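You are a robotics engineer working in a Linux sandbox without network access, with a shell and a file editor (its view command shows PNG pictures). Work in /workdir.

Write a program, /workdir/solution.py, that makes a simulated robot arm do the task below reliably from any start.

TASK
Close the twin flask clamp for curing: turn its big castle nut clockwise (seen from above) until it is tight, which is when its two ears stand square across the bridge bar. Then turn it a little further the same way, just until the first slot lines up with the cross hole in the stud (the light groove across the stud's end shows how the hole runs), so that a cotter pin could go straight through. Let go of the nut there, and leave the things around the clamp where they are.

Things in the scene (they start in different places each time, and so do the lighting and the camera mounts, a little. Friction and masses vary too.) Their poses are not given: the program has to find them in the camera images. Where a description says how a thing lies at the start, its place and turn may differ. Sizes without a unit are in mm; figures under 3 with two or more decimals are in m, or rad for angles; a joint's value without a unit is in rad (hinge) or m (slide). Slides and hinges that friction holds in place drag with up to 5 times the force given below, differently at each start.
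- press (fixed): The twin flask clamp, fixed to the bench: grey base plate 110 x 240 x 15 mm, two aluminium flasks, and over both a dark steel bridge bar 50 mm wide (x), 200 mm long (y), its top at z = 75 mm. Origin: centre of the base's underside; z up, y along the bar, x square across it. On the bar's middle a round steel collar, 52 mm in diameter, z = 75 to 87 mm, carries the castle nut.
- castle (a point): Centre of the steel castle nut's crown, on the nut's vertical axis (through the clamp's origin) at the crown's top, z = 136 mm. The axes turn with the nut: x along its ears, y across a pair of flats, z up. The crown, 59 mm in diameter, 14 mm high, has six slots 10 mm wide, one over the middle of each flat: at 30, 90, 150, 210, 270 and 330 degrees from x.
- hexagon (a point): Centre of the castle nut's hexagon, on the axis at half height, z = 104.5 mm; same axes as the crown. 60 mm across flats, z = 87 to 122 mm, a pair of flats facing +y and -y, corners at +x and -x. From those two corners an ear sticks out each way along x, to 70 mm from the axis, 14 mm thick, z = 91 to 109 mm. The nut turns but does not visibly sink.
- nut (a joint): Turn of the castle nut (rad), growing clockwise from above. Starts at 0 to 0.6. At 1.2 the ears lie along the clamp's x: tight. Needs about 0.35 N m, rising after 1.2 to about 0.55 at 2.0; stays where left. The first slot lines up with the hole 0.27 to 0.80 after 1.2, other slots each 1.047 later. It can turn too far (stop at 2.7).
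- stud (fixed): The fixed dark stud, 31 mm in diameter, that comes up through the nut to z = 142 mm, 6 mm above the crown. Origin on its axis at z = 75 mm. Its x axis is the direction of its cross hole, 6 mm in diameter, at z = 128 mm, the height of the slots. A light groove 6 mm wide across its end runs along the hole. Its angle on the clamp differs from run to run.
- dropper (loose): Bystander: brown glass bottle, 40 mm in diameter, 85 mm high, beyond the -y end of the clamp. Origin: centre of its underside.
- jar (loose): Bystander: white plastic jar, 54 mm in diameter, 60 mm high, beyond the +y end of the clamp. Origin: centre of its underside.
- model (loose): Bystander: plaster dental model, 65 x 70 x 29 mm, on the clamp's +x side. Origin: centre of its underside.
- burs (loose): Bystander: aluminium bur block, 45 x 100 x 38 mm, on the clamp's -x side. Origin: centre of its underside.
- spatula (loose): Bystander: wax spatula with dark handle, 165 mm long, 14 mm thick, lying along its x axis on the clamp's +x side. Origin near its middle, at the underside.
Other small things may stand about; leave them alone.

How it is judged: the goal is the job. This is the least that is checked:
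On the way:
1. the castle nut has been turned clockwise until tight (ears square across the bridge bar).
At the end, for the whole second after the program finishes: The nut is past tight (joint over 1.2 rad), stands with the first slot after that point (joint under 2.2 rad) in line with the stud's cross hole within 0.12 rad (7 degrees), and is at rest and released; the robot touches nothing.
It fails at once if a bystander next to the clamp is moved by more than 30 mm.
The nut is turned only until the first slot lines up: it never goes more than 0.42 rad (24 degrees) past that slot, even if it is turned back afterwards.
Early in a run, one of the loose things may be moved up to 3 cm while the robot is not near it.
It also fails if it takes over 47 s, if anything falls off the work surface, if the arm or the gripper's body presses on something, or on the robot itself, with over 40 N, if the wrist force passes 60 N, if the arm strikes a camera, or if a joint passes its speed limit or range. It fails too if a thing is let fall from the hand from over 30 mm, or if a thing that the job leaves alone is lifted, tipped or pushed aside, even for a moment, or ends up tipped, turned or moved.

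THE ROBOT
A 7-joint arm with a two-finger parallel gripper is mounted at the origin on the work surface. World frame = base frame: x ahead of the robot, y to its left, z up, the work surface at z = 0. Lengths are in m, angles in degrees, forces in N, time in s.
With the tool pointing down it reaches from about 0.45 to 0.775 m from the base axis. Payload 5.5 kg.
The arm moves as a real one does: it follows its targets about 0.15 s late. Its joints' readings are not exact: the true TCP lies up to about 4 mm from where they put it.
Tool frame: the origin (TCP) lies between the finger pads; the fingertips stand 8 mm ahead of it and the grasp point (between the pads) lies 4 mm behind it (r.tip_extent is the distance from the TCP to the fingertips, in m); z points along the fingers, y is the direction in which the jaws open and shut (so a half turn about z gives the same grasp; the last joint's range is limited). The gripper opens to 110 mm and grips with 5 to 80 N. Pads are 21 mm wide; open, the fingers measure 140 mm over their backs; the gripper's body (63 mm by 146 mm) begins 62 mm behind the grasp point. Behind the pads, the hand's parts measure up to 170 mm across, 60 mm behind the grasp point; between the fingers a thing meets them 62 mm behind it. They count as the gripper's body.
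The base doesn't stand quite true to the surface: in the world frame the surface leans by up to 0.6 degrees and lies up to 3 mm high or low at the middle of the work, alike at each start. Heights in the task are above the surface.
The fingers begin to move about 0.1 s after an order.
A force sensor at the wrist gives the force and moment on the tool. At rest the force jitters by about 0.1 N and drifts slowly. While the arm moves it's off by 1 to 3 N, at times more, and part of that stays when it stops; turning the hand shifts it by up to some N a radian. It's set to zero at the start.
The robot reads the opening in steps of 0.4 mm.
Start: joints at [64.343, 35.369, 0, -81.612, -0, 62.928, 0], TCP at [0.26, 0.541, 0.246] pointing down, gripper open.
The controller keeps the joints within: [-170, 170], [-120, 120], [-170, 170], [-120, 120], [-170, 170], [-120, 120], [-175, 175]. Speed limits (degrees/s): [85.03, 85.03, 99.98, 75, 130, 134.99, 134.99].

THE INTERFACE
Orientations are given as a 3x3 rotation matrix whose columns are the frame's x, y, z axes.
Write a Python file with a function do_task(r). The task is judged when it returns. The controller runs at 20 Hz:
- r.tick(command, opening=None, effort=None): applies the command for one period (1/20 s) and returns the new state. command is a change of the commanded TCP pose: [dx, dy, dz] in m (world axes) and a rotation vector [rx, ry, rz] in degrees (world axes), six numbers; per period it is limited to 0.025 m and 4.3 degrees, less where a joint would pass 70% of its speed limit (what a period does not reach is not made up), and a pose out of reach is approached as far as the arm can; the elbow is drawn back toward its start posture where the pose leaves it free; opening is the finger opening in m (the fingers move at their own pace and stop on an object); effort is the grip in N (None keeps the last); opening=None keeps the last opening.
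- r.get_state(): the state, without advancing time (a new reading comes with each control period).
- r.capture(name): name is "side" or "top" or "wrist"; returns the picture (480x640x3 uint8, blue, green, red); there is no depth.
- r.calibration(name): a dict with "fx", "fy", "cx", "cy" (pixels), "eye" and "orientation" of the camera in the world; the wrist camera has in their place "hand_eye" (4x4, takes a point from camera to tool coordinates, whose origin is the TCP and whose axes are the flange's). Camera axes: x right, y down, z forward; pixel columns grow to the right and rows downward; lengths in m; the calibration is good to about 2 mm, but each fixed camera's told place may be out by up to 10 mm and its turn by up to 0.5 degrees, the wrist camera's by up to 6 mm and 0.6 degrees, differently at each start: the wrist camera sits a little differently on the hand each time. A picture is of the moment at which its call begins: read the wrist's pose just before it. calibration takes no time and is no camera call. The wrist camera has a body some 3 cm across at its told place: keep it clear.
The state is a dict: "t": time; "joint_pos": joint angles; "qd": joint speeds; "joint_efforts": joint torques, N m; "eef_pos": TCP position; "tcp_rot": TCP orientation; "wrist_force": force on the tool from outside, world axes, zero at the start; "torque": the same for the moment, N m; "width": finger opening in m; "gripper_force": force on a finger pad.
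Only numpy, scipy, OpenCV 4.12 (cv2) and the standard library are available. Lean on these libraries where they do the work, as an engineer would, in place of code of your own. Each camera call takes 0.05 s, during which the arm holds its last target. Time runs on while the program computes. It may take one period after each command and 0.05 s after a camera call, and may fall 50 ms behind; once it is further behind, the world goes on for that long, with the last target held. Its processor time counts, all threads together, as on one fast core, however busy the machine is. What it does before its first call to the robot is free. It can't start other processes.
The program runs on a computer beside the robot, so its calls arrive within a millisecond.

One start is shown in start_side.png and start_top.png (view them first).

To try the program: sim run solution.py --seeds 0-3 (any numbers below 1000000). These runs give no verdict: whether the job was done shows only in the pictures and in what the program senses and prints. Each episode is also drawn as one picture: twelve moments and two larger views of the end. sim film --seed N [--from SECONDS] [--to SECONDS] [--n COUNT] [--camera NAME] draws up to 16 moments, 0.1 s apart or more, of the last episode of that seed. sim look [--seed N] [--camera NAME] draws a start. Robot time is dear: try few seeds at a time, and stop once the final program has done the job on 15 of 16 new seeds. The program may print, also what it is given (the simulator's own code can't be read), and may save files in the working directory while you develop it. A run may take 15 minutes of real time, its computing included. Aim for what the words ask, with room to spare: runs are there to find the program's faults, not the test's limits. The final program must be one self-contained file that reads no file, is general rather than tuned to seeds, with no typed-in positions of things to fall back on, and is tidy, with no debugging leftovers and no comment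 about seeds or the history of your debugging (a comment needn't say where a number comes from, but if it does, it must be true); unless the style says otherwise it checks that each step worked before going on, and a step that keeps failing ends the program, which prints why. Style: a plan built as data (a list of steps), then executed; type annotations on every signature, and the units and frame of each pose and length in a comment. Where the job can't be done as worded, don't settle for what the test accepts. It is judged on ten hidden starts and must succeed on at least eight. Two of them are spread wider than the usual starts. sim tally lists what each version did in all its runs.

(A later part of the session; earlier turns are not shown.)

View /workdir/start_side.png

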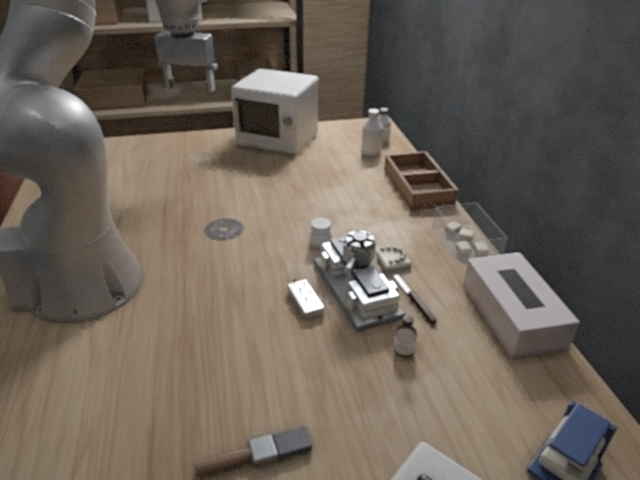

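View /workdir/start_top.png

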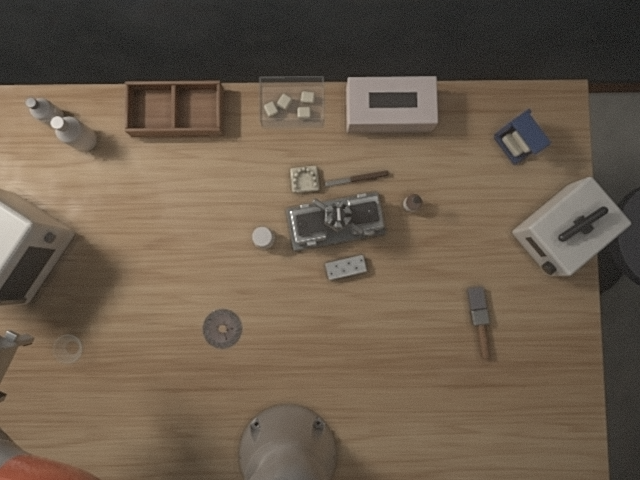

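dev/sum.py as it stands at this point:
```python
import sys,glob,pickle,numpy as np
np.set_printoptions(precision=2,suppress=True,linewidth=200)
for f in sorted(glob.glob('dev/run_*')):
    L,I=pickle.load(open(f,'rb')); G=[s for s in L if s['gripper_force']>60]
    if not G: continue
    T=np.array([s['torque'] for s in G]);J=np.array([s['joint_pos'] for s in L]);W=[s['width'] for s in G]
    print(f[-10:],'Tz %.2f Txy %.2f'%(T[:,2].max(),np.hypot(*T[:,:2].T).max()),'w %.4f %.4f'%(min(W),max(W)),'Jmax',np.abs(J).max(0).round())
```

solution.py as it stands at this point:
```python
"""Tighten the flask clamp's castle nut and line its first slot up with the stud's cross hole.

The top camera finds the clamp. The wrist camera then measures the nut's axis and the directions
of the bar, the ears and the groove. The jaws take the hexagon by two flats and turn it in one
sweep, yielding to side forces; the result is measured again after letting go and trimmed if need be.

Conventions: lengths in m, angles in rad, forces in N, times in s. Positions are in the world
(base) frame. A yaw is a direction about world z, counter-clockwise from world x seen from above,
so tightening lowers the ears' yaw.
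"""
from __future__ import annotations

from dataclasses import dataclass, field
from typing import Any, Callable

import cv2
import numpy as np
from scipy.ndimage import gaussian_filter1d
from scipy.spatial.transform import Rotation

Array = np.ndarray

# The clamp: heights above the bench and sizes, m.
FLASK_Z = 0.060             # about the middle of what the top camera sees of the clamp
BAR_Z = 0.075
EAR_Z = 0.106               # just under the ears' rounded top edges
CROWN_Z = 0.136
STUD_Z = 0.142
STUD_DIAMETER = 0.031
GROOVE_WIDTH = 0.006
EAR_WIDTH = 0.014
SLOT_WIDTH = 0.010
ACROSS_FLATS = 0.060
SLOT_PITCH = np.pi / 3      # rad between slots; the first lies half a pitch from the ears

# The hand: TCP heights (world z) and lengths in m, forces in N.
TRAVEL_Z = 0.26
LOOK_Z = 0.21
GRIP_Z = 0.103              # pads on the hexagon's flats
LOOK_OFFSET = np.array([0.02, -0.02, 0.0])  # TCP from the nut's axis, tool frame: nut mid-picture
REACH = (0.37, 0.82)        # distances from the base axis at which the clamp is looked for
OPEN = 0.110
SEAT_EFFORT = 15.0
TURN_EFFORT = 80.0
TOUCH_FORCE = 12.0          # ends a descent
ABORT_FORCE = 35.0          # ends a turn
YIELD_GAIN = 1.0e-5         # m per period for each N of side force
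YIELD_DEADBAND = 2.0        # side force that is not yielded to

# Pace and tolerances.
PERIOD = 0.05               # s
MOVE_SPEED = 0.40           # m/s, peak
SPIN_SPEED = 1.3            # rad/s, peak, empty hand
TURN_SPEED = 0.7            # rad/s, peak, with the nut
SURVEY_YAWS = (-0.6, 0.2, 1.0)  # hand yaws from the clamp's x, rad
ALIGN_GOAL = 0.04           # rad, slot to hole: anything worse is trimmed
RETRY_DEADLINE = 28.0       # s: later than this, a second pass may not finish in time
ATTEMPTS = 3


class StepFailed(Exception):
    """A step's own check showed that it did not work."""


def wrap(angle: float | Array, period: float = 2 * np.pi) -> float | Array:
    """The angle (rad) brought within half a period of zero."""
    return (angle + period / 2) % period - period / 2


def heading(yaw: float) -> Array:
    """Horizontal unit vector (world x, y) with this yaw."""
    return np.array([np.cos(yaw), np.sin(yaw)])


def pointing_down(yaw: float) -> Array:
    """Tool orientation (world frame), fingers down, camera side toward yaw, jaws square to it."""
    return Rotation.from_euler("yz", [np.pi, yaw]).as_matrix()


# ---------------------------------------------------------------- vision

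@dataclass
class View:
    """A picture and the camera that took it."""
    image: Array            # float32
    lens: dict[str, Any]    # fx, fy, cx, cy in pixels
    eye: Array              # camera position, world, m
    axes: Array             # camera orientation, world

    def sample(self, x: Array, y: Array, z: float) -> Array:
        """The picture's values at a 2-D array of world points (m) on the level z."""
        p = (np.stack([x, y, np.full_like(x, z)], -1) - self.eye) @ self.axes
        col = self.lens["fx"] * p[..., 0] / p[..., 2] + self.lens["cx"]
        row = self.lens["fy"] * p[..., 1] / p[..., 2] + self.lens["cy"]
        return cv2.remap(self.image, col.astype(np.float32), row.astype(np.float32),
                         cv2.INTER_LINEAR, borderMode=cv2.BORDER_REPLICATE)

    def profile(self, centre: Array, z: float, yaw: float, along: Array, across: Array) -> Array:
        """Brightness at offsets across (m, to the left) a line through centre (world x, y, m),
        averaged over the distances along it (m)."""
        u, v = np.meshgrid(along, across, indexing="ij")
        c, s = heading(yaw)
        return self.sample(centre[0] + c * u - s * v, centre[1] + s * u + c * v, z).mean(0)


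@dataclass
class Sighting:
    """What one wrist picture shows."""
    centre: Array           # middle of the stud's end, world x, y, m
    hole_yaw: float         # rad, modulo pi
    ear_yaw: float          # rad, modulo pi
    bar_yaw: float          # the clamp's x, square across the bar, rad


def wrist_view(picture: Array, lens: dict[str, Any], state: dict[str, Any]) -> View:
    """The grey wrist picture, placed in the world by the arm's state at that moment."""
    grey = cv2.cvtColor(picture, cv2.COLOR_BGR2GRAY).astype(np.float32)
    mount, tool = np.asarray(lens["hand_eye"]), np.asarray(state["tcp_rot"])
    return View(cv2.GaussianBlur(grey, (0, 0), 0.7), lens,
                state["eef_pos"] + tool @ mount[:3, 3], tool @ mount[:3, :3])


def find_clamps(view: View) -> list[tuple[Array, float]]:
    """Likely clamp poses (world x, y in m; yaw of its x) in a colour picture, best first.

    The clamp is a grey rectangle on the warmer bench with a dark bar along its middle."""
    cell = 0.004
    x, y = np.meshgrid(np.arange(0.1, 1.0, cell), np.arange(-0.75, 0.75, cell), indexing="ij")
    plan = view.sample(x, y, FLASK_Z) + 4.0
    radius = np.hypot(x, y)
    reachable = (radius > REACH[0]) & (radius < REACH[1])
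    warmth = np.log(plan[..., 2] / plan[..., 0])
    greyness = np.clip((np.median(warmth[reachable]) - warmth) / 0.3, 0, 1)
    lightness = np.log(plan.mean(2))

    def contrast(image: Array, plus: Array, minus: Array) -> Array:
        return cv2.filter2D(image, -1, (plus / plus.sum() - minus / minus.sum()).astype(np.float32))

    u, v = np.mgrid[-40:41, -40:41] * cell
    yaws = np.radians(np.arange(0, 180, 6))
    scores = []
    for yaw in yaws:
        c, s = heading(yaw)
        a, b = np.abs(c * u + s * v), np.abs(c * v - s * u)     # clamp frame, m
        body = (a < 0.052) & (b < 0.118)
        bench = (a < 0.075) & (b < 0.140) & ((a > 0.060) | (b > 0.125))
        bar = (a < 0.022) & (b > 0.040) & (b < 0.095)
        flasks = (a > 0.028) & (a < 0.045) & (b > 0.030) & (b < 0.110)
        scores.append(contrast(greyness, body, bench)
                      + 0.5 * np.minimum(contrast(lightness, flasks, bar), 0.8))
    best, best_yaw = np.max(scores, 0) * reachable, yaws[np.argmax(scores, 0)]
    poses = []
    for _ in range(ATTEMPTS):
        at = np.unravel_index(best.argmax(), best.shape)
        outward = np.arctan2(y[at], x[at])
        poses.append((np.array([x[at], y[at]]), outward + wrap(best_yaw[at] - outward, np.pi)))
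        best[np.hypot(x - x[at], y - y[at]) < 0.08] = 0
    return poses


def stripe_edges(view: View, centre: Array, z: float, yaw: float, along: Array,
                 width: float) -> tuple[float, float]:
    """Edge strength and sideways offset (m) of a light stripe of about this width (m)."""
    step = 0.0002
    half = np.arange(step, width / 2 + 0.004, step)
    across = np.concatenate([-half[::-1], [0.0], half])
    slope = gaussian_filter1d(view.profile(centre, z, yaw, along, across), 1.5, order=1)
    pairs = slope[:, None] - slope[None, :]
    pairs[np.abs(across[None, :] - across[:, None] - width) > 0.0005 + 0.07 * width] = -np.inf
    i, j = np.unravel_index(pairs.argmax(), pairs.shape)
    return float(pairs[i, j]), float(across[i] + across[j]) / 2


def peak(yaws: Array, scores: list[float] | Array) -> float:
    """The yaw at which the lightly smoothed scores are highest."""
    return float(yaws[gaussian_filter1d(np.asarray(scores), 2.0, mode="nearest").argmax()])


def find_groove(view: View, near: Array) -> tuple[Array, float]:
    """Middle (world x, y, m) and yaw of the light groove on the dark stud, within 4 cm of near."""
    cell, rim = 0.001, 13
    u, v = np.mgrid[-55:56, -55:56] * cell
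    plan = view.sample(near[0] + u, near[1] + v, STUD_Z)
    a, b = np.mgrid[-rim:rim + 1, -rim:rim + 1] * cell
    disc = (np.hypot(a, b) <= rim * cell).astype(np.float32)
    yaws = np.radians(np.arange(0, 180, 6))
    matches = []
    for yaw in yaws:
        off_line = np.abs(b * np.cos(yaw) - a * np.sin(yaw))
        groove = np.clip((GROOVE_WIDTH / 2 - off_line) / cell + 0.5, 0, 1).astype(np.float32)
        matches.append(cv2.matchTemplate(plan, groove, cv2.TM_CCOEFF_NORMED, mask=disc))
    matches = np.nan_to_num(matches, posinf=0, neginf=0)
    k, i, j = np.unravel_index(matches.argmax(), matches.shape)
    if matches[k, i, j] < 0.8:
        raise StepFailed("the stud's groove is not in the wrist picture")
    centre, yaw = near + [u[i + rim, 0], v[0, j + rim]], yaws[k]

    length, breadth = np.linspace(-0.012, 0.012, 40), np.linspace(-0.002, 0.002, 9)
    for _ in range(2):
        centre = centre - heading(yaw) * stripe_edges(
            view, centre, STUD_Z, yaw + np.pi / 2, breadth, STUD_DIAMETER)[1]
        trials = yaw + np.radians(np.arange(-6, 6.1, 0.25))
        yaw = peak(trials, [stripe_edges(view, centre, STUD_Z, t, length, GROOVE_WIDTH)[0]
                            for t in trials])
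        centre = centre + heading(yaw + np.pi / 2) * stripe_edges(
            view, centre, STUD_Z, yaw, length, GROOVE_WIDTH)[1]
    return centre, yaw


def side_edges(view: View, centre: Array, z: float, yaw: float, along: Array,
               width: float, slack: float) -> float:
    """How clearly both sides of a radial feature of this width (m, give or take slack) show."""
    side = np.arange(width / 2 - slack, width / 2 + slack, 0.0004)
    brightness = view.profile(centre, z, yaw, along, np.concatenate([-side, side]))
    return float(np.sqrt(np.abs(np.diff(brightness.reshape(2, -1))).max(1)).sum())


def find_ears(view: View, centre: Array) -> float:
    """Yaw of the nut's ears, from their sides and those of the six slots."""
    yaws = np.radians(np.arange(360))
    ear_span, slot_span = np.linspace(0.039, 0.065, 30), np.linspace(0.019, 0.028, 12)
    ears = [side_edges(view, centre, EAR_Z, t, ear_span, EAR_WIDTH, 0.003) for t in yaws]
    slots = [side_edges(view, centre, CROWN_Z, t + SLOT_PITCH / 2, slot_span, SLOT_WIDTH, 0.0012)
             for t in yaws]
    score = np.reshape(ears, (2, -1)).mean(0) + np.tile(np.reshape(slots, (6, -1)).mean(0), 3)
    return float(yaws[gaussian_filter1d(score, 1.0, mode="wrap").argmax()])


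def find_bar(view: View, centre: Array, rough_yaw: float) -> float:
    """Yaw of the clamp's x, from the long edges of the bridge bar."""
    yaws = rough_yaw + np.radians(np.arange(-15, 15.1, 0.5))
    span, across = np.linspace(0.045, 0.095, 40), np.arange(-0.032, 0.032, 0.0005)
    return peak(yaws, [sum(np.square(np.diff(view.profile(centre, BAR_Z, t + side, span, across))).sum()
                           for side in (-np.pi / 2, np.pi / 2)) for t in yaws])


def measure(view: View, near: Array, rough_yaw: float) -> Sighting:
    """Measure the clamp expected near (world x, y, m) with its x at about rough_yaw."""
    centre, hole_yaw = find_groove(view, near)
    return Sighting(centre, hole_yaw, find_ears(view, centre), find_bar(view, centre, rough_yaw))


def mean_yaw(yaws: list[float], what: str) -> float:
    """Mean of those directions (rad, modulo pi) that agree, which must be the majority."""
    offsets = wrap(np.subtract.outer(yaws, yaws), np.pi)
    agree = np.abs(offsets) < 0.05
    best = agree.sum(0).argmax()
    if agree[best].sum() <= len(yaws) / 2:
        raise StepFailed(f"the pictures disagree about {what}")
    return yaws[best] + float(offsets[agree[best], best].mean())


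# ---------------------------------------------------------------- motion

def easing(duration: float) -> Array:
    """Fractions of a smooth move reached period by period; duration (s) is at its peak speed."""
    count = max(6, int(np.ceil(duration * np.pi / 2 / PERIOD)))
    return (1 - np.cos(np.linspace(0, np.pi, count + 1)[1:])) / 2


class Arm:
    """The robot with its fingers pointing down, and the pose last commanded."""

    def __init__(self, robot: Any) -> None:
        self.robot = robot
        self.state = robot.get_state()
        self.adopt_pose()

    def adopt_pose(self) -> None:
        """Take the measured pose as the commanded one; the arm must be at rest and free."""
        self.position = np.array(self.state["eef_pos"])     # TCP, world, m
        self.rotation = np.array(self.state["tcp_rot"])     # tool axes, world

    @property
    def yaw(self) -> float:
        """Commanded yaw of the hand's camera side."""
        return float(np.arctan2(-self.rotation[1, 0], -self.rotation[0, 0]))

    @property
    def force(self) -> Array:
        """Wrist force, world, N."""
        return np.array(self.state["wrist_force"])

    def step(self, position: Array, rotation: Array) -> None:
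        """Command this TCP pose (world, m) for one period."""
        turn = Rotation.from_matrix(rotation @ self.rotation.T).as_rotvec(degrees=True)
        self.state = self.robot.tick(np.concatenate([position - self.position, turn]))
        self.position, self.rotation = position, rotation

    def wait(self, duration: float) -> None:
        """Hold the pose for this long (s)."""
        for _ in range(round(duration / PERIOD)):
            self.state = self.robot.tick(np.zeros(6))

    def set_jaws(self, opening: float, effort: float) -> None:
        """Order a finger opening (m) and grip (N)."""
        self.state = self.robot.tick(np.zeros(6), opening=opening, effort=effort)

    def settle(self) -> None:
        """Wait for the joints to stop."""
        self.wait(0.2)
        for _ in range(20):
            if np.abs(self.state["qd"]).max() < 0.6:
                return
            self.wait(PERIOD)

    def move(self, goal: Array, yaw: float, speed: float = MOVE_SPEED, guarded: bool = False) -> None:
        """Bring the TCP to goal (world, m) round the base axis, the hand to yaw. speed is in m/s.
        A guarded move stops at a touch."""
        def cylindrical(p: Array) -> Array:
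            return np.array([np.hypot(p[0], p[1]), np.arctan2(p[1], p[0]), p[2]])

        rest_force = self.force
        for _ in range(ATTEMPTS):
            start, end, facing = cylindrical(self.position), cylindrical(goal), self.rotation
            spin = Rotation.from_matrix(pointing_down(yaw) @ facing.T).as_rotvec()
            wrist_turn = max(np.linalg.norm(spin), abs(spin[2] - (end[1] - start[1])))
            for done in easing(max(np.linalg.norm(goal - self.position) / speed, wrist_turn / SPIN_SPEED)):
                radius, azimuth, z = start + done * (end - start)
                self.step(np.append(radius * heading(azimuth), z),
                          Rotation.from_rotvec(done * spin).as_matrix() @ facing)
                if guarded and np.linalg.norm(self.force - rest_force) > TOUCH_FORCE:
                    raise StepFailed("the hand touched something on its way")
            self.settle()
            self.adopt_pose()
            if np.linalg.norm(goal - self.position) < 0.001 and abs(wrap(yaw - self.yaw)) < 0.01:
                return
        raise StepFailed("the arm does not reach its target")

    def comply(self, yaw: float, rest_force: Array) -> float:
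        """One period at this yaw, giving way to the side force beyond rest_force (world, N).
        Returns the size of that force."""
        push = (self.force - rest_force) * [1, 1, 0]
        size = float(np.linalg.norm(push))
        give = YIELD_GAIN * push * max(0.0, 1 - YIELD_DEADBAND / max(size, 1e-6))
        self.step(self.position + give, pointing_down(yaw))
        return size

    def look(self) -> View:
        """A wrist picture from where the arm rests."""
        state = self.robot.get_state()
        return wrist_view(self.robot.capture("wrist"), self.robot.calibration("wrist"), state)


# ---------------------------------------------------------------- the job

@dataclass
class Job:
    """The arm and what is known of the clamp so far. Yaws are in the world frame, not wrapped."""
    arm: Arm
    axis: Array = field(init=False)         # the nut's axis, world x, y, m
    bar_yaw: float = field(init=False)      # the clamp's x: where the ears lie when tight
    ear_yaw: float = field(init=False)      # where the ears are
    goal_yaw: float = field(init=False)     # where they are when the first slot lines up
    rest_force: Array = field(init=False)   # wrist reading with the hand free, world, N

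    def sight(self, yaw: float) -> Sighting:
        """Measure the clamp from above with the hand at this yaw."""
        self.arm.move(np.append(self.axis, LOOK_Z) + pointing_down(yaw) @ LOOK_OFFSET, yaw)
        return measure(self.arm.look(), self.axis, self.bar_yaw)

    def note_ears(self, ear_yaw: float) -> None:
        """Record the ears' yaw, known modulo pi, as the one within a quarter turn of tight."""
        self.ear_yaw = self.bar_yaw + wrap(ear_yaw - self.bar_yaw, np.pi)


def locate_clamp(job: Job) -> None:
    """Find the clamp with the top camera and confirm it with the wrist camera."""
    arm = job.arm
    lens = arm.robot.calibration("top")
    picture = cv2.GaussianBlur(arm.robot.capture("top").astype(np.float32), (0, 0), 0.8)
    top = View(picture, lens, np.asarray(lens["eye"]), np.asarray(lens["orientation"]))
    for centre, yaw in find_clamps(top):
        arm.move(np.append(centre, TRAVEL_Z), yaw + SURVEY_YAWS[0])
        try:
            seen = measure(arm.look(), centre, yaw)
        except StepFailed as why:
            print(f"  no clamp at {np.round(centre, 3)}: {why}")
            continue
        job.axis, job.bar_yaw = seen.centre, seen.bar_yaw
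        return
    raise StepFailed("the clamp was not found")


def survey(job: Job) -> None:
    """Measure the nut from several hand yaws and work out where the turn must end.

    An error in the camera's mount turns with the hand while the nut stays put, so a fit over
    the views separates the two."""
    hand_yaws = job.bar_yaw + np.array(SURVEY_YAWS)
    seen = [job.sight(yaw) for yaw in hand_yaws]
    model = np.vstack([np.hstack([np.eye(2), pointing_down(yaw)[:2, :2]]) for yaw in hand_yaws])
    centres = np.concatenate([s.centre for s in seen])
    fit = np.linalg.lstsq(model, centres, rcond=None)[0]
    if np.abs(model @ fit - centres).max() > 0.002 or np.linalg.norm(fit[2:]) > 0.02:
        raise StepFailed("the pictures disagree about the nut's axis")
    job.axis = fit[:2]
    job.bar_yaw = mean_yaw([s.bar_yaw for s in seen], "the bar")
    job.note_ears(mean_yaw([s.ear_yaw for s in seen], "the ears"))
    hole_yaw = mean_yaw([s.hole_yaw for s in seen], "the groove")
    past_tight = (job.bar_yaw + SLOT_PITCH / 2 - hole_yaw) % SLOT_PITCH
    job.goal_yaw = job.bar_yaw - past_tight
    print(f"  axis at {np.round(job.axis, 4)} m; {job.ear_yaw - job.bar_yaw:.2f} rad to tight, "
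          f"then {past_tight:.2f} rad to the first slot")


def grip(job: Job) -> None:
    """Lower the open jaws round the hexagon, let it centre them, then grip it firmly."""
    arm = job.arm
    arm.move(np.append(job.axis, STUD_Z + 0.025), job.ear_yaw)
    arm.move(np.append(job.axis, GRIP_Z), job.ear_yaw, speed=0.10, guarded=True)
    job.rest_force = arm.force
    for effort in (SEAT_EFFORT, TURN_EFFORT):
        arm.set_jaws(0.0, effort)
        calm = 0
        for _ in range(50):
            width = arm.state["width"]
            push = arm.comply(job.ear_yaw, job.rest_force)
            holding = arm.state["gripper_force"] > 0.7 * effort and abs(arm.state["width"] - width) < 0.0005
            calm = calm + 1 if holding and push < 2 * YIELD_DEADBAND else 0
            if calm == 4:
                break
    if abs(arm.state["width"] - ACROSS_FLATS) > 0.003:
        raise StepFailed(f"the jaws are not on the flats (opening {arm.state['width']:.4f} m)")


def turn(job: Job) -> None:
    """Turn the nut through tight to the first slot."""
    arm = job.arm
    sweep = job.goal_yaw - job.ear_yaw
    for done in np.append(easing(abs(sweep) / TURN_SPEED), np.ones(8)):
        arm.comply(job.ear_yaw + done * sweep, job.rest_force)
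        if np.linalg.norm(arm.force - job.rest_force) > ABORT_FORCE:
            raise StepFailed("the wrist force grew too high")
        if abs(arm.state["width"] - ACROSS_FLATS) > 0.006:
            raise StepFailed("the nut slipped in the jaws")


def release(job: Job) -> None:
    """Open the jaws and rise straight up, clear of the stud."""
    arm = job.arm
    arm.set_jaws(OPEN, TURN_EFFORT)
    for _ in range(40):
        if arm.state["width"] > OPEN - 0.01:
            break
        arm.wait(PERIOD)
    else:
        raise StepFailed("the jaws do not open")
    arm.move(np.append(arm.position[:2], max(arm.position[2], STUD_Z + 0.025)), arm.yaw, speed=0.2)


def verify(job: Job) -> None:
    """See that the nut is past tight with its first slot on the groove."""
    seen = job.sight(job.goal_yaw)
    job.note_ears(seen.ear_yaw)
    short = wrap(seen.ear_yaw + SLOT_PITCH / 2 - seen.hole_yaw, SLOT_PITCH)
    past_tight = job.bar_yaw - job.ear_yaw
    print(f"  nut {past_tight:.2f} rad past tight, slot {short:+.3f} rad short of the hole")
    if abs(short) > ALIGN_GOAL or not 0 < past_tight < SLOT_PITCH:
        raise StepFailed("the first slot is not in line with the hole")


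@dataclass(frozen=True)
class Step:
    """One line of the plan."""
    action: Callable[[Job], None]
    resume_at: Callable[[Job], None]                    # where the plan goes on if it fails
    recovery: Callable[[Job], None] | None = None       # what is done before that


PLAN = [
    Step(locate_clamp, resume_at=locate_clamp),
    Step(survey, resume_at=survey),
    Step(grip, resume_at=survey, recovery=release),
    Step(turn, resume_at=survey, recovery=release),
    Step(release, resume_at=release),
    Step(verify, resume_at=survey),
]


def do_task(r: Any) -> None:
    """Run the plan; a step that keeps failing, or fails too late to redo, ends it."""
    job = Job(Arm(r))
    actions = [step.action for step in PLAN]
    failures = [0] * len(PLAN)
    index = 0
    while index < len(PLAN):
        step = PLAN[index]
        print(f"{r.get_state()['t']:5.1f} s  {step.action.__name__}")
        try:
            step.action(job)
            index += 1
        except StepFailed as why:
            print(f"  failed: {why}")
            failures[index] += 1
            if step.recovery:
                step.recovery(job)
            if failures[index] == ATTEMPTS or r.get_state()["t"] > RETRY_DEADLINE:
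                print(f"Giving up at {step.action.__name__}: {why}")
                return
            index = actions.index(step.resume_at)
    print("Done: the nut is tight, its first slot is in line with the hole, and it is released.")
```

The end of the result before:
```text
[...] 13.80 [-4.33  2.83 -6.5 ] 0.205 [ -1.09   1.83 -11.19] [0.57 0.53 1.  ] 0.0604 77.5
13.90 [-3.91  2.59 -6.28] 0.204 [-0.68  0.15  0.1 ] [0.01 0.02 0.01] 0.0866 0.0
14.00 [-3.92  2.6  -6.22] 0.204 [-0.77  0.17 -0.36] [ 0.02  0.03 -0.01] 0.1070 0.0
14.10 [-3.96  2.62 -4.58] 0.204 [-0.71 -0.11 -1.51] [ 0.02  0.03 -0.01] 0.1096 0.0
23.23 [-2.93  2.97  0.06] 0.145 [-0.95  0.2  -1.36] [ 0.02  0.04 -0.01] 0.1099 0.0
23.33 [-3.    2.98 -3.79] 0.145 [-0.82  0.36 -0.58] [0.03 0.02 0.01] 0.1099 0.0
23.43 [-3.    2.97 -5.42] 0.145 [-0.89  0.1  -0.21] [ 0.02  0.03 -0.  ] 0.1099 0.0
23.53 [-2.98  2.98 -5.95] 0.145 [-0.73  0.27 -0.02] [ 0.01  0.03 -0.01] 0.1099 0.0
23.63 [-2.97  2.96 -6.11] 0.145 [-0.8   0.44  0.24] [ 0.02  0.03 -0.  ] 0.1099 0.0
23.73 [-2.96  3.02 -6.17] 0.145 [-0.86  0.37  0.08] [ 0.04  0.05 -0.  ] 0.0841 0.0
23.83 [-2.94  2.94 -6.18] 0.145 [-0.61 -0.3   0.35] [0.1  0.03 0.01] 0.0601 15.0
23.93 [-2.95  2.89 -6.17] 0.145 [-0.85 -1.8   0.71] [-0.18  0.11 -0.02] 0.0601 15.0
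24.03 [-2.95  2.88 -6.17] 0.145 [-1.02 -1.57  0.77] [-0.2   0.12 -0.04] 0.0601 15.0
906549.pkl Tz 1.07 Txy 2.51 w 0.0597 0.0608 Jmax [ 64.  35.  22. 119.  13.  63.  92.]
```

```bash
cd /workdir; python3 - <<'E'
import pickle,glob,numpy as np
L,I=pickle.load(open(sorted(glob.glob('dev/run_*'))[-1],'rb'))
for s in L[50:330:7]: print('%.1f r=%.4f z=%.3f'%(s['t'],np.hypot(*s['eef_pos'][:2]),s['eef_pos'][2]),np.round(s['joint_pos'],1))
E
for s in $(seq 44 103); do sim look --seed $s --camera top >/dev/null; done
python3 - <<'E'
import sys,glob,pickle; sys.path.insert(0,'.')
from solution import *
top=pickle.load(open(sorted(glob.glob('dev/p1_*'))[0],'rb'))[0][1]
R=[]
for k in list(range(7,31))+list(range(32,92)):
    im=cv2.imread(f'pics/look_{k}.png'); v=View(cv2.GaussianBlur(im.astype(np.float32),(0,0),.8),top,top['eye'],top['orientation'])
    c,y=find_clamps(v)[0]; R.append((np.hypot(*c).round(3),k+13 if k<31 else k+12,*c.round(2),round(y,2)))
for r in sorted(R): print(*r,end=' | ')
E
```

```text
2.9 r=0.4231 z=0.260 [  10.2   14.4  -22.1 -112.1    6.6   54.7   -5.2]
3.4 r=0.4214 z=0.259 [   9.5   14.3  -21.9 -112.5    6.5   54.4   -5.2]
3.7 r=0.4007 z=0.214 [   7.2   16.3  -21.8 -118.2    8.2   47.    -8.1]
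4.3 r=0.3986 z=0.210 [   6.9   16.5  -21.8 -118.8    8.4   46.1   -8.5]
4.7 r=0.4033 z=0.210 [   3.8   16.8  -18.5 -118.1    7.3   46.2  -18.1]
5.0 r=0.4135 z=0.210 [  -1.7   17.6  -12.9 -116.5    5.3   46.5  -39.7]
5.4 r=0.4189 z=0.210 [  -4.6   18.   -10.  -115.6    4.2   46.7  -50.8]
5.9 r=0.4193 z=0.210 [  -5.    18.    -9.5 -115.5    4.    46.7  -51.7]
6.3 r=0.4250 z=0.210 [  -7.2   18.5   -6.6 -114.6    2.8   47.   -63.3]
6.6 r=0.4350 z=0.210 [ -10.5   19.5   -2.  -113.     0.9   47.5  -83.7]
7.0 r=0.4391 z=0.210 [-1.190e+01  2.000e+01 -1.000e-01 -1.124e+02  0.000e+00  4.770e+01
 -9.200e+01]
7.5 r=0.4385 z=0.207 [-1.170e+01  2.010e+01 -1.000e-01 -1.126e+02  1.000e-01  4.720e+01
 -9.140e+01]
7.8 r=0.4268 z=0.170 [  -8.1   23.    -2.  -115.9    1.2   41.2  -79.3]
8.2 r=0.4259 z=0.167 [  -7.8   23.2   -2.1 -116.2    1.3   40.7  -78.2]
8.5 r=0.4260 z=0.157 [  -7.9   24.4   -2.  -116.5    1.3   39.2  -78.2]
8.8 r=0.4260 z=0.127 [  -8.1   28.    -1.8 -117.1    1.5   34.9  -78.3]
9.2 r=0.4258 z=0.105 [  -8.2   30.8   -1.6 -117.4    1.6   31.8  -78.4]
9.6 r=0.4258 z=0.103 [  -8.2   31.1   -1.6 -117.4    1.6   31.5  -78.4]
9.9 r=0.4227 z=0.103 [  -8.3   31.1   -1.4 -117.6    1.5   31.7  -78.3]
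10.2 r=0.4222 z=0.103 [  -8.3   30.9   -1.4 -117.8    1.4   31.4  -78.1]
10.6 r=0.4221 z=0.103 [  -8.4   30.9   -1.3 -117.9    1.3   31.3  -78. ]
10.9 r=0.4220 z=0.103 [  -8.4   30.9   -1.2 -118.     1.2   31.3  -78. ]
11.3 r=0.4220 z=0.103 [  -8.4   30.9   -1.3 -118.     1.3   31.3  -77.8]
11.7 r=0.4219 z=0.103 [  -7.5   30.9   -2.4 -118.     2.4   31.3  -74.2]
12.0 r=0.4217 z=0.103 [  -5.4   30.9   -4.8 -118.     4.8   31.4  -66.3]
12.3 r=0.4215 z=0.103 [  -2.9   31.1   -7.8 -118.     7.7   31.5  -55.6]
12.7 r=0.4213 z=0.103 [  -0.4   31.3  -10.7 -118.1   10.6   31.7  -44.9]
13.1 r=0.4212 z=0.103 [   1.4   31.4  -12.8 -118.1   12.7   31.8  -36.8]
13.4 r=0.4212 z=0.103 [   1.7   31.5  -13.2 -118.1   13.1   31.8  -32.9]
13.8 r=0.4212 z=0.103 [   1.1   31.4  -12.5 -118.1   12.4   31.8  -31.9]
14.1 r=0.4215 z=0.105 [   1.1   31.1  -12.5 -118.1   12.2   32.   -31.7]
14.4 r=0.4219 z=0.148 [   2.4   25.7  -14.  -117.4    9.8   38.   -29.7]
14.8 r=0.4217 z=0.166 [   2.6   23.4  -14.2 -116.9    8.6   40.6  -28.7]
15.2 r=0.4182 z=0.191 [   1.4   20.3  -15.1 -116.5    7.4   44.1  -29.9]
15.5 r=0.4154 z=0.210 [   0.3   17.9  -15.6 -116.2    6.5   46.7  -30.8]
16.1 r=0.4131 z=0.210 [   0.9   17.7  -16.1 -116.5    6.6   46.7  -25.3]
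16.4 r=0.4063 z=0.210 [   3.6   17.1  -18.5 -117.6    7.4   46.4   -9.4]
16.8 r=0.4057 z=0.210 [   3.3   17.   -17.9 -117.7    7.1   46.4   -7.5]
17.3 r=0.4081 z=0.210 [   1.9   17.1  -16.5 -117.3    6.6   46.4  -12.6]
17.7 r=0.4178 z=0.210 [  -2.7   17.9  -11.9 -115.8    5.    46.8  -32.9]
0.411 85 0.4 0.07 0.0 | 0.413 35 0.41 -0.07 0.42 | 0.417 30 0.41 0.06 0.1 | 0.449 39 0.44 0.09 -0.21 | 0.456 52 0.46 -0.0 -0.42 | 0.459 37 0.44 0.14 0.21 | 0.459 71 0.44 0.12 0.1 | 0.464 20 0.46 0.02 0.0 | 0.466 83 0.46 -0.09 -0.21 | 0.475 91 0.46 0.13 -0.21 | 0.481 67 0.47 -0.09 -0.21 | 0.481 70 0.46 0.15 0.42 | 0.482 40 0.47 0.1 -0.42 | 0.484 47 0.46 0.14 -0.31 | 0.486 36 0.48 -0.08 -0.1 | 0.486 45 0.48 -0.08 0.21 | 0.488 90 0.49 0.01 -0.1 | 0.489 93 0.49 0.03 -0.1 | 0.492 64 0.48 0.09 -0.21 | 0.492 69 0.49 0.01 0.21 | 0.495 51 0.49 -0.05 -0.31 | 0.497 87 0.48 -0.13 -0.21 | 0.5 65 0.5 0.01 -0.31 | 0.503 75 0.48 -0.14 0.21 | 0.506 77 0.5 0.05 -0.21 | 0.507 28 0.47 0.19 -0.42 | 0.507 49 0.5 0.08 0.1 | 0.509 74 0.51 -0.03 0.1 | 0.51 21 0.51 -0.04 -0.42 | 0.525 62 0.48 0.22 -0.21 | 0.529 98 0.5 0.16 -0.21 | 0.531 102 0.52 0.11 -0.21 | 0.534 81 0.5 -0.2 0.1 | 0.535 59 0.53 0.09 -0.1 | 0.535 60 0.53 -0.06 0.42 | 0.537 58 0.53 0.07 -0.31 | 0.538 53 0.52 0.12 0.42 | 0.539 100 0.51 0.17 -0.42 | 0.541 103 0.54 0.03 0.31 | 0.546 55 0.52 0.15 -0.31 | 0.549 26 0.53 -0.15 0.1 | 0.551 76 0.5 0.22 0.21 | 0.553 79 0.55 0.04 0.0 | 0.553 82 0.53 0.15 0.42 | 0.556 38 0.56 -0.01 0.1 | 0.56 33 0.56 0.07 -0.21 | 0.56 96 0.53 0.17 0.0 | 0.567 48 0.56 0.06 0.1 | 0.568 88 0.57 0.02 0.1 | 0.568 95 0.48 0.3 -0.21 | 0.569 43 0.54 -0.19 0.31 | 0.569 68 0.55 0.14 0.1 | 0.572 72 0.54 -0.19 -0.42 | 0.574 41 0.57 0.08 0.31 | 0.578 23 0.57 0.11 -0.42 | 0.58 63 0.54 0.2 -0.0 | 0.584 78 0.56 0.17 0.31 | 0.585 34 0.58 0.04 0.1 | 0.585 84 0.54 0.21 0.31 | 0.587 57 0.58 -0.06 -0.21 | 0.591 99 0.59 0.06 0.42 | 0.593 101 0.59 -0.07 -0.0 | 0.596 24 0.58 -0.12 -0.0 | 0.596 32 0.59 0.1 -0.21 | 0.596 66 0.6 -0.01 0.1 | 0.596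 73 0.6 0.01 0.42 | 0.597 44 0.58 -0.13 0.42 | 0.598 94 0.6 0.05 -0.42 | 0.6 29 0.58 0.14 0.1 | 0.6 97 0.6 0.07 0.42 | 0.601 54 0.58 -0.14 0.31 | 0.602 61 0.59 0.13 0.31 | 0.605 22 0.56 -0.24 0.1 | 0.605 31 0.6 0.1 -0.1 | 0.616 86 0.56 -0.27 -0.0 | 0.619 27 0.59 -0.19 -0.21 | 0.62 89 0.62 0.07 -0.42 | 0.624 42 0.62 -0.01 0.1 | 0.624 56 0.6 -0.16 0.21 | 0.639 46 0.62 -0.17 0.1 | 0.64 92 0.6 -0.23 -0.1 | 0.641 50 0.59 0.25 0.42 | 0.664 80 0.61 -0.26 0.0 | 0.683 25 0.62 -0.29 -0.1 |
```

```bash
cd /workdir; python3 - <<'E'
s=open('solution.py').read()
import re
s=re.sub(r'LOOK_OFFSET = .*\n','',s)
s=s.replace('np.append(self.axis, LOOK_Z) + pointing_down(yaw) @ LOOK_OFFSET, yaw','np.append(self.axis, LOOK_Z), yaw')
assert 'LOOK_OFFSET' not in s
open('solution.py','w').write(s)
E
cat solution.py dev/tail.py > dev/dbg.py; sim run dev/dbg.py --seeds 85,30,25; python3 dev/sum.py | tail -3
```

```text
seed 85: ran (17.13 s, 1.08 s of it while the program computed)
  peaks (forces smoothed over 0.04 s; joint_speed as a share of its limit): {'wrist_N': 4.2, 'joint_speed': 0.47}
  printed:
      0.0 s  locate_clamp
      3.1 s  survey
      axis at [0.4164 0.061 ] m; 1.09 rad to tight, then 0.45 rad to the first slot
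      7.2 s  grip
     10.0 s  turn
     13.8 s  release
     15.0 s  verify
      nut 0.43 rad past tight, slot +0.022 rad short of the hole
    Done: the nut is tight, its first slot is in line with the hole, and it is released.
    /workdir/dev/run_1799215142584.pkl
seed 30: ran (17.13 s, 0.88 s of it while the program computed)
  peaks (forces smoothed over 0.04 s; joint_speed as a share of its limit): {'wrist_N': 4.34, 'joint_speed': 0.47}
  printed:
      0.0 s  locate_clamp
      2.9 s  survey
      axis at [0.43   0.0519] m; 0.97 rad to tight, then 0.74 rad to the first slot
      6.8 s  grip
      9.6 s  turn
     13.8 s  release
     15.0 s  verify
      nut 0.74 rad past tight, slot +0.000 rad short of the hole
    Done: the nut is tight, its first slot is in line with the hole, and it is released.
    /workdir/dev/run_1799215141694.pkl
seed 25: ran (25.18 s, 1.08 s of it while the program computed)
  peaks (forces smoothed over 0.04 s; joint_speed as a share of its limit): {'wrist_N': 5.46, 'joint_speed': 0.47}
  printed:
      0.0 s  locate_clamp
      5.5 s  survey
      axis at [ 0.6029 -0.31  ] m; 1.12 rad to tight, then 0.39 rad to the first slot
     11.9 s  grip
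     16.4 s  turn
     20.2 s  release
     22.2 s  verify
      nut 0.39 rad past tight, slot -0.004 rad short of the hole
    Done: the nut is tight, its first slot is in line with the hole, and it is released.
    /workdir/dev/run_1799215147590.pkl
seed 25 drawn, picture: /workdir/pics/film_13_25.png
seed 30 drawn, picture: /workdir/pics/film_13_30.png
seed 85 drawn, picture: /workdir/pics/film_13_85.png
3 run
141694.pkl Tz 1.21 Txy 4.78 w 0.0597 0.0597 Jmax [ 64.  35.  24. 116.  18.  63.  55.]
142584.pkl Tz 0.84 Txy 4.67 w 0.0597 0.0597 Jmax [ 64.  35.  25. 118.  17.  63.  53.]
147590.pkl Tz 1.10 Txy 4.39 w 0.0597 0.0597 Jmax [64. 56. 17. 82. 12. 72. 84.]
```

```bash
cd /workdir; sim run solution.py --seeds 5000-5007 | grep -v -E '^ +[0-9.]+ s  |printed'
```

```text
seed 5000: ran (24.03 s, 0.98 s of it while the program computed)
  peaks (forces smoothed over 0.04 s; joint_speed as a share of its limit): {'wrist_N': 6.2, 'joint_speed': 0.46}
      axis at [ 0.5926 -0.0321] m; 0.98 rad to tight, then 0.75 rad to the first slot
      nut 0.74 rad past tight, slot +0.013 rad short of the hole
    Done: the nut is tight, its first slot is in line with the hole, and it is released.
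seed 5001: ran (24.79 s, 0.94 s of it while the program computed)
  peaks (forces smoothed over 0.04 s; joint_speed as a share of its limit): {'wrist_N': 8.45, 'joint_speed': 0.46}
      axis at [ 0.4831 -0.2814] m; 1.16 rad to tight, then 0.34 rad to the first slot
      nut 0.33 rad past tight, slot +0.013 rad short of the hole
    Done: the nut is tight, its first slot is in line with the hole, and it is released.
seed 5002: ran (21.71 s, 0.81 s of it while the program computed)
  peaks (forces smoothed over 0.04 s; joint_speed as a share of its limit): {'wrist_N': 5.83, 'joint_speed': 0.46}
      axis at [0.4754 0.1704] m; 0.69 rad to tight, then 0.60 rad to the first slot
      nut 0.58 rad past tight, slot +0.022 rad short of the hole
    Done: the nut is tight, its first slot is in line with the hole, and it is released.
seed 5003: ran (21.58 s, 1.03 s of it while the program computed)
  peaks (forces smoothed over 0.04 s; joint_speed as a share of its limit): {'wrist_N': 6.44, 'joint_speed': 0.46}
      axis at [ 0.4704 -0.1696] m; 0.74 rad to tight, then 0.46 rad to the first slot
      nut 0.45 rad past tight, slot +0.013 rad short of the hole
    Done: the nut is tight, its first slot is in line with the hole, and it is released.
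seed 5004: ran (24.89 s, 0.99 s of it while the program computed)
  peaks (forces smoothed over 0.04 s; joint_speed as a share of its limit): {'wrist_N': 6.82, 'joint_speed': 0.46}
      axis at [ 0.5791 -0.1039] m; 1.18 rad to tight, then 0.57 rad to the first slot
      nut 0.57 rad past tight, slot +0.009 rad short of the hole
    Done: the nut is tight, its first slot is in line with the hole, and it is released.
seed 5005: ran (24.91 s, 0.96 s of it while the program computed)
  peaks (forces smoothed over 0.04 s; joint_speed as a share of its limit): {'wrist_N': 4.97, 'joint_speed': 0.46}
      axis at [ 0.6047 -0.0306] m; 1.13 rad to tight, then 0.74 rad to the first slot
      nut 0.73 rad past tight, slot +0.009 rad short of the hole
    Done: the nut is tight, its first slot is in line with the hole, and it is released.
seed 5006: ran (23.11 s, 1.06 s of it while the program computed)
  peaks (forces smoothed over 0.04 s; joint_speed as a share of its limit): {'wrist_N': 5.6, 'joint_speed': 0.46}
      axis at [ 0.5162 -0.1273] m; 0.88 rad to tight, then 0.54 rad to the first slot
      nut 0.54 rad past tight, slot +0.000 rad short of the hole
    Done: the nut is tight, its first slot is in line with the hole, and it is released.
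seed 5007: ran (25.14 s, 0.94 s of it while the program computed)
  peaks (forces smoothed over 0.04 s; joint_speed as a share of its limit): {'wrist_N': 7.47, 'joint_speed': 0.46}
      axis at [ 0.5797 -0.2421] m; 1.05 rad to tight, then 0.60 rad to the first slot
      nut 0.61 rad past tight, slot +0.000 rad short of the hole
    Done: the nut is tight, its first slot is in line with the hole, and it is released.
seed 5000 drawn, picture: /workdir/pics/film_21_5000.png
seed 5001 drawn, picture: /workdir/pics/film_21_5001.png
seed 5002 drawn, picture: /workdir/pics/film_21_5002.png
seed 5003 drawn, picture: /workdir/pics/film_21_5003.png
seed 5004 drawn, picture: /workdir/pics/film_21_5004.png
seed 5005 drawn, picture: /workdir/pics/film_21_5005.png
seed 5006 drawn, picture: /workdir/pics/film_21_5006.png
seed 5007 drawn, picture: /workdir/pics/film_21_5007.png
8 run
```

```bash
cd /workdir; sim run solution.py --seeds 5008-5015 | grep -v -E '^ +[0-9.]+ s  |printed|drawn'; sim tally; python3 - <<'E'
import cv2,glob,numpy as np
T=[]
for s in range(5000,5016):
    im=cv2.imread(glob.glob(f'pics/film_*_{s}.png')[0])[675:1125,:600]
    t=cv2.resize(im[90:390,200:500],None,fx=1.5,fy=1.5,interpolation=cv2.INTER_CUBIC); cv2.putText(t,str(s),(5,25),0,.8,(0,255,0),2); T.append(t)
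cv2.imwrite('dev/m.png',np.vstack([np.hstack(T[i:i+4]) for i in range(0,16,4)]))
E
```

View /workdir/dev/m.png

```text
seed 5008: ran (25.3 s, 1.05 s of it while the program computed)
  peaks (forces smoothed over 0.04 s; joint_speed as a share of its limit): {'wrist_N': 7.29, 'joint_speed': 0.46}
      axis at [ 0.6219 -0.1207] m; 1.18 rad to tight, then 0.66 rad to the first slot
      nut 0.66 rad past tight, slot +0.000 rad short of the hole
    Done: the nut is tight, its first slot is in line with the hole, and it is released.
seed 5009: ran (21.67 s, 0.92 s of it while the program computed)
  peaks (forces smoothed over 0.04 s; joint_speed as a share of its limit): {'wrist_N': 5.6, 'joint_speed': 0.46}
      axis at [0.5821 0.0324] m; 0.73 rad to tight, then 0.34 rad to the first slot
      nut 0.34 rad past tight, slot +0.004 rad short of the hole
    Done: the nut is tight, its first slot is in line with the hole, and it is released.
seed 5010: ran (21.72 s, 0.97 s of it while the program computed)
  peaks (forces smoothed over 0.04 s; joint_speed as a share of its limit): {'wrist_N': 7.44, 'joint_speed': 0.46}
      axis at [ 0.4661 -0.1814] m; 0.68 rad to tight, then 0.63 rad to the first slot
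      nut 0.62 rad past tight, slot +0.013 rad short of the hole
    Done: the nut is tight, its first slot is in line with the hole, and it is released.
seed 5011: ran (24.42 s, 0.92 s of it while the program computed)
  peaks (forces smoothed over 0.04 s; joint_speed as a share of its limit): {'wrist_N': 6.39, 'joint_speed': 0.46}
      axis at [ 0.5888 -0.1047] m; 1.10 rad to tight, then 0.48 rad to the first slot
      nut 0.47 rad past tight, slot +0.009 rad short of the hole
    Done: the nut is tight, its first slot is in line with the hole, and it is released.
seed 5012: ran (21.52 s, 0.92 s of it while the program computed)
  peaks (forces smoothed over 0.04 s; joint_speed as a share of its limit): {'wrist_N': 5.89, 'joint_speed': 0.46}
      axis at [0.5086 0.3001] m; 0.63 rad to tight, then 0.70 rad to the first slot
      nut 0.70 rad past tight, slot +0.004 rad short of the hole
    Done: the nut is tight, its first slot is in line with the hole, and it is released.
seed 5013: ran (22.72 s, 1.12 s of it while the program computed)
  peaks (forces smoothed over 0.04 s; joint_speed as a share of its limit): {'wrist_N': 5.05, 'joint_speed': 0.46}
      axis at [ 0.5882 -0.0019] m; 0.75 rad to tight, then 0.69 rad to the first slot
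      nut 0.69 rad past tight, slot +0.009 rad short of the hole
    Done: the nut is tight, its first slot is in line with the hole, and it is released.
seed 5014: ran (21.19 s, 0.99 s of it while the program computed)
  peaks (forces smoothed over 0.04 s; joint_speed as a share of its limit): {'wrist_N': 4.66, 'joint_speed': 0.46}
      axis at [0.483  0.0745] m; 0.70 rad to tight, then 0.70 rad to the first slot
      nut 0.69 rad past tight, slot +0.013 rad short of the hole
    Done: the nut is tight, its first slot is in line with the hole, and it is released.
seed 5015: ran (23.09 s, 0.99 s of it while the program computed)
  peaks (forces smoothed over 0.04 s; joint_speed as a share of its limit): {'wrist_N': 6.56, 'joint_speed': 0.46}
      axis at [ 0.5412 -0.1522] m; 0.83 rad to tight, then 0.52 rad to the first slot
      nut 0.51 rad past tight, slot +0.013 rad short of the hole
    Done: the nut is tight, its first slot is in line with the hole, and it is released.
8 run
version 1, dev/p0.py: 1 runs, on seeds 0; peak wrist force 0 N, highest fall 0 mm, largest shift of a thing to be left alone 0 mm
version 2, dev/p1.py: 3 runs, on seeds 1-3; peak wrist force 2 N, highest fall 0 mm, largest shift of a thing to be left alone 0 mm
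version 3, dev/dbg.py: 5 runs, on seeds 0-1,5-7; peak wrist force 6 N, highest fall 0 mm, largest shift of a thing to be left alone 0 mm
version 4, dev/dbg_inj.py: 1 runs, on seeds 35; peak wrist force 36 N, highest fall 0 mm, largest shift of a thing to be left alone 0 mm
version 5, dev/dbg.py: 3 runs, on seeds 25,30,85; peak wrist force 6 N, highest fall 0 mm, largest shift of a thing to be left alone 0 mm
version 6, solution.py as it stands: 16 runs, on seeds 5000-5015; peak wrist force 8 N, highest fall 0 mm, largest shift of a thing to be left alone 0 mm
```

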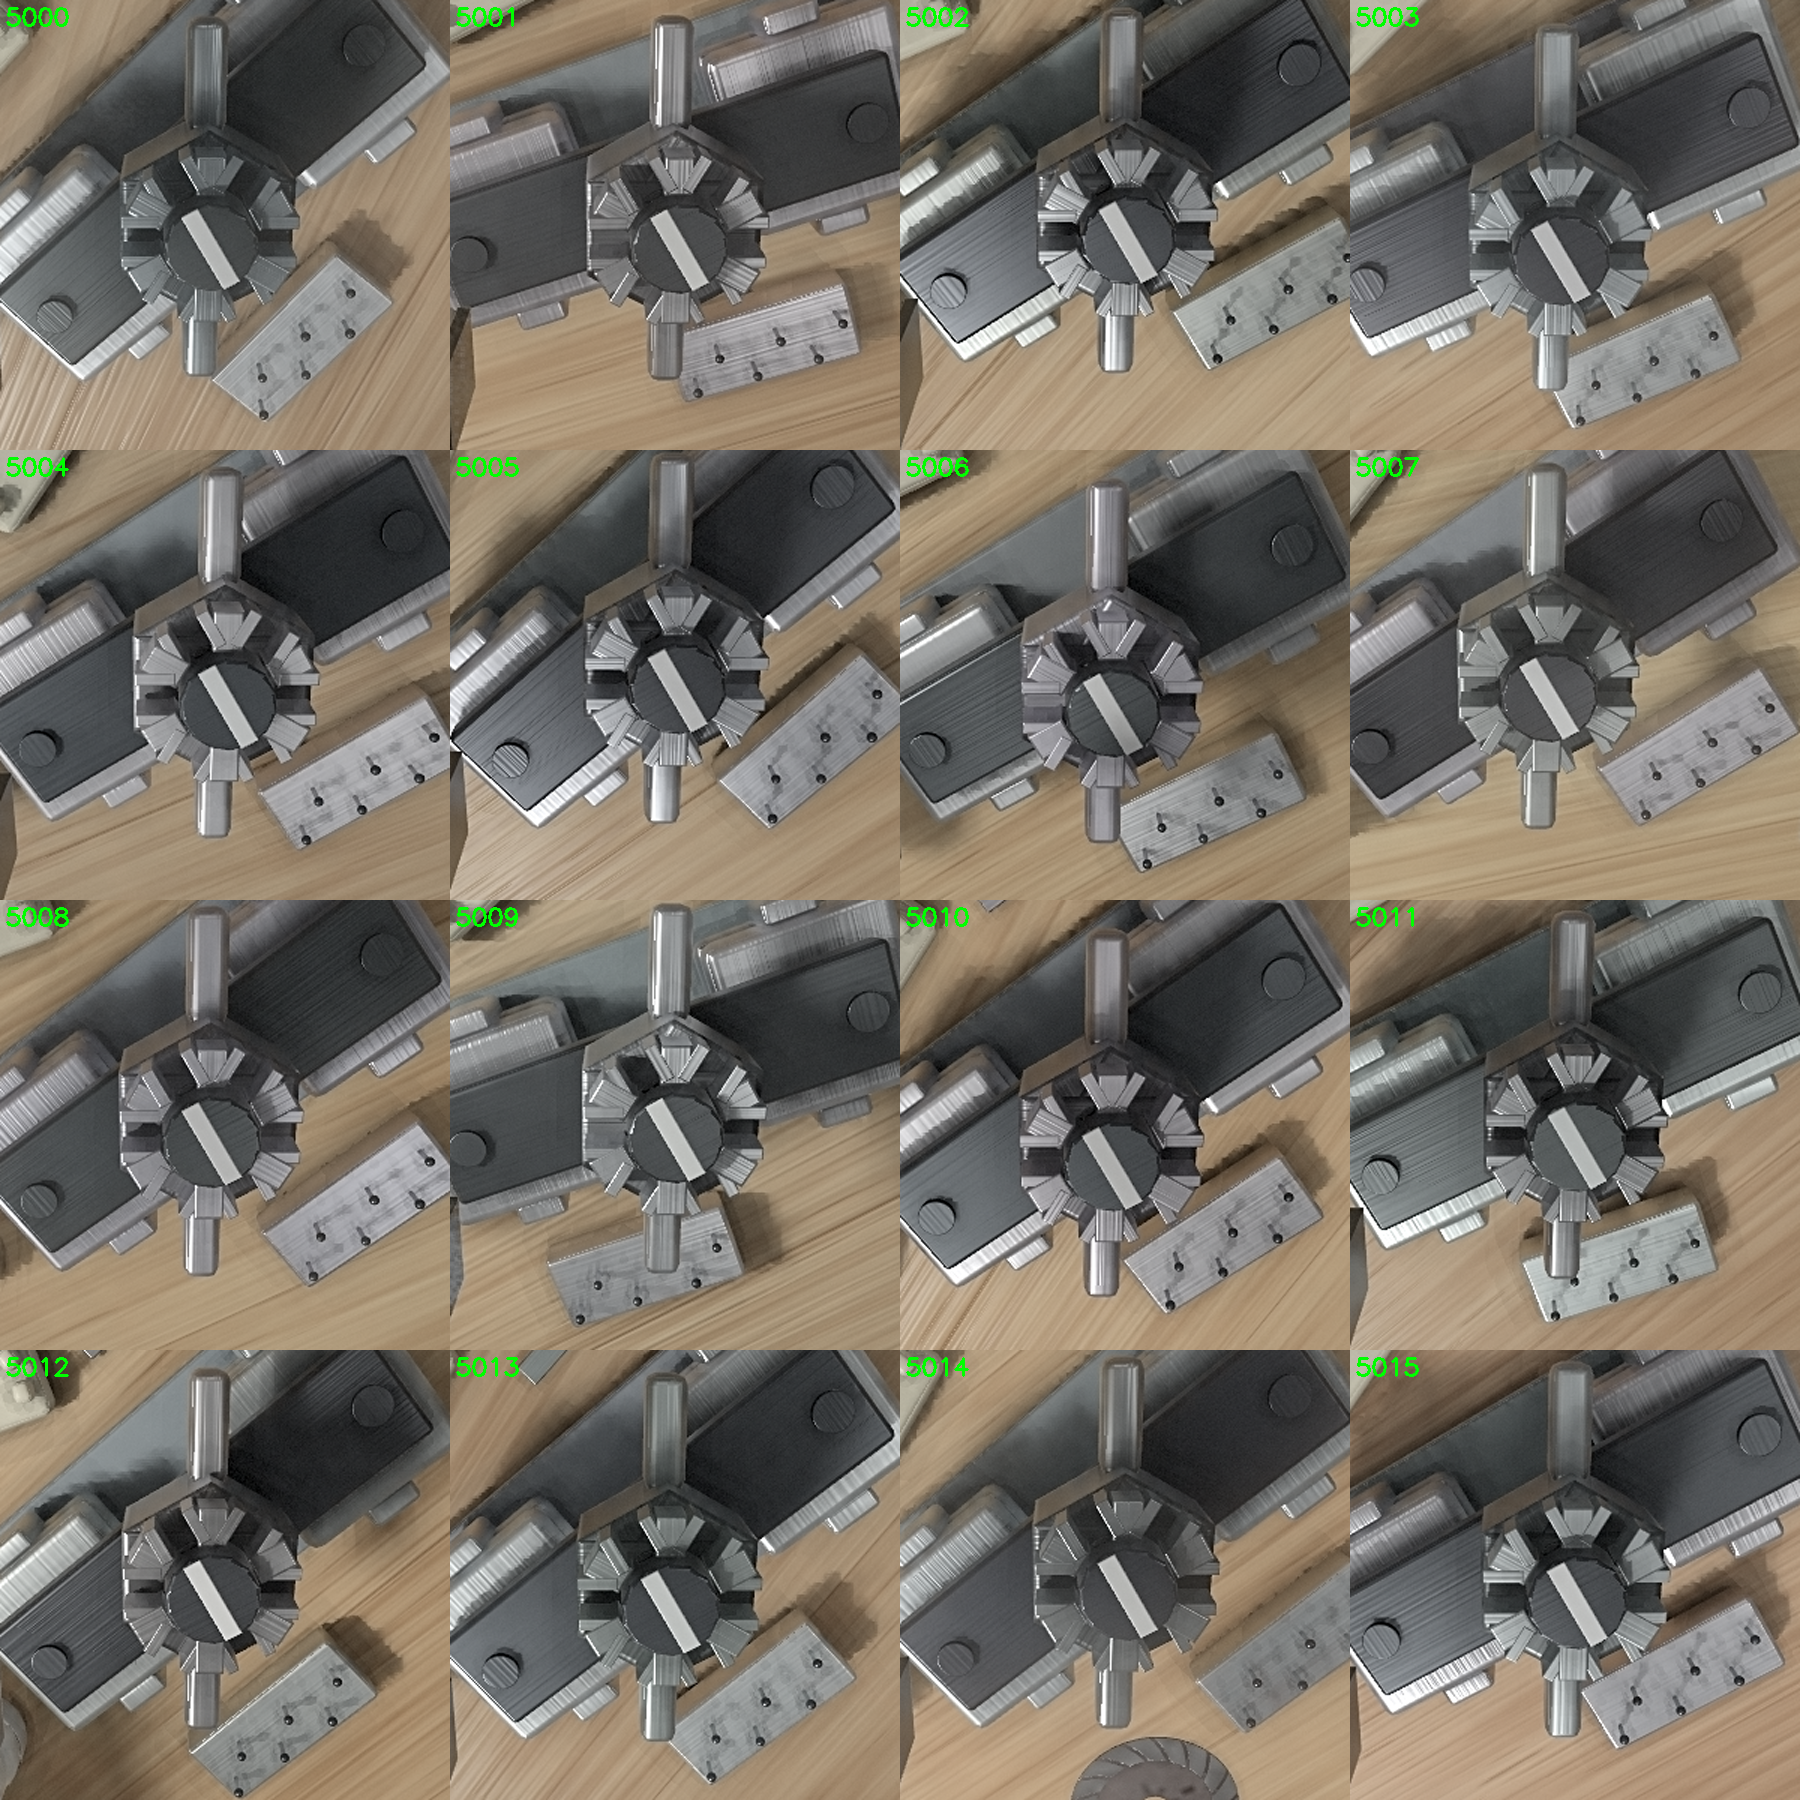

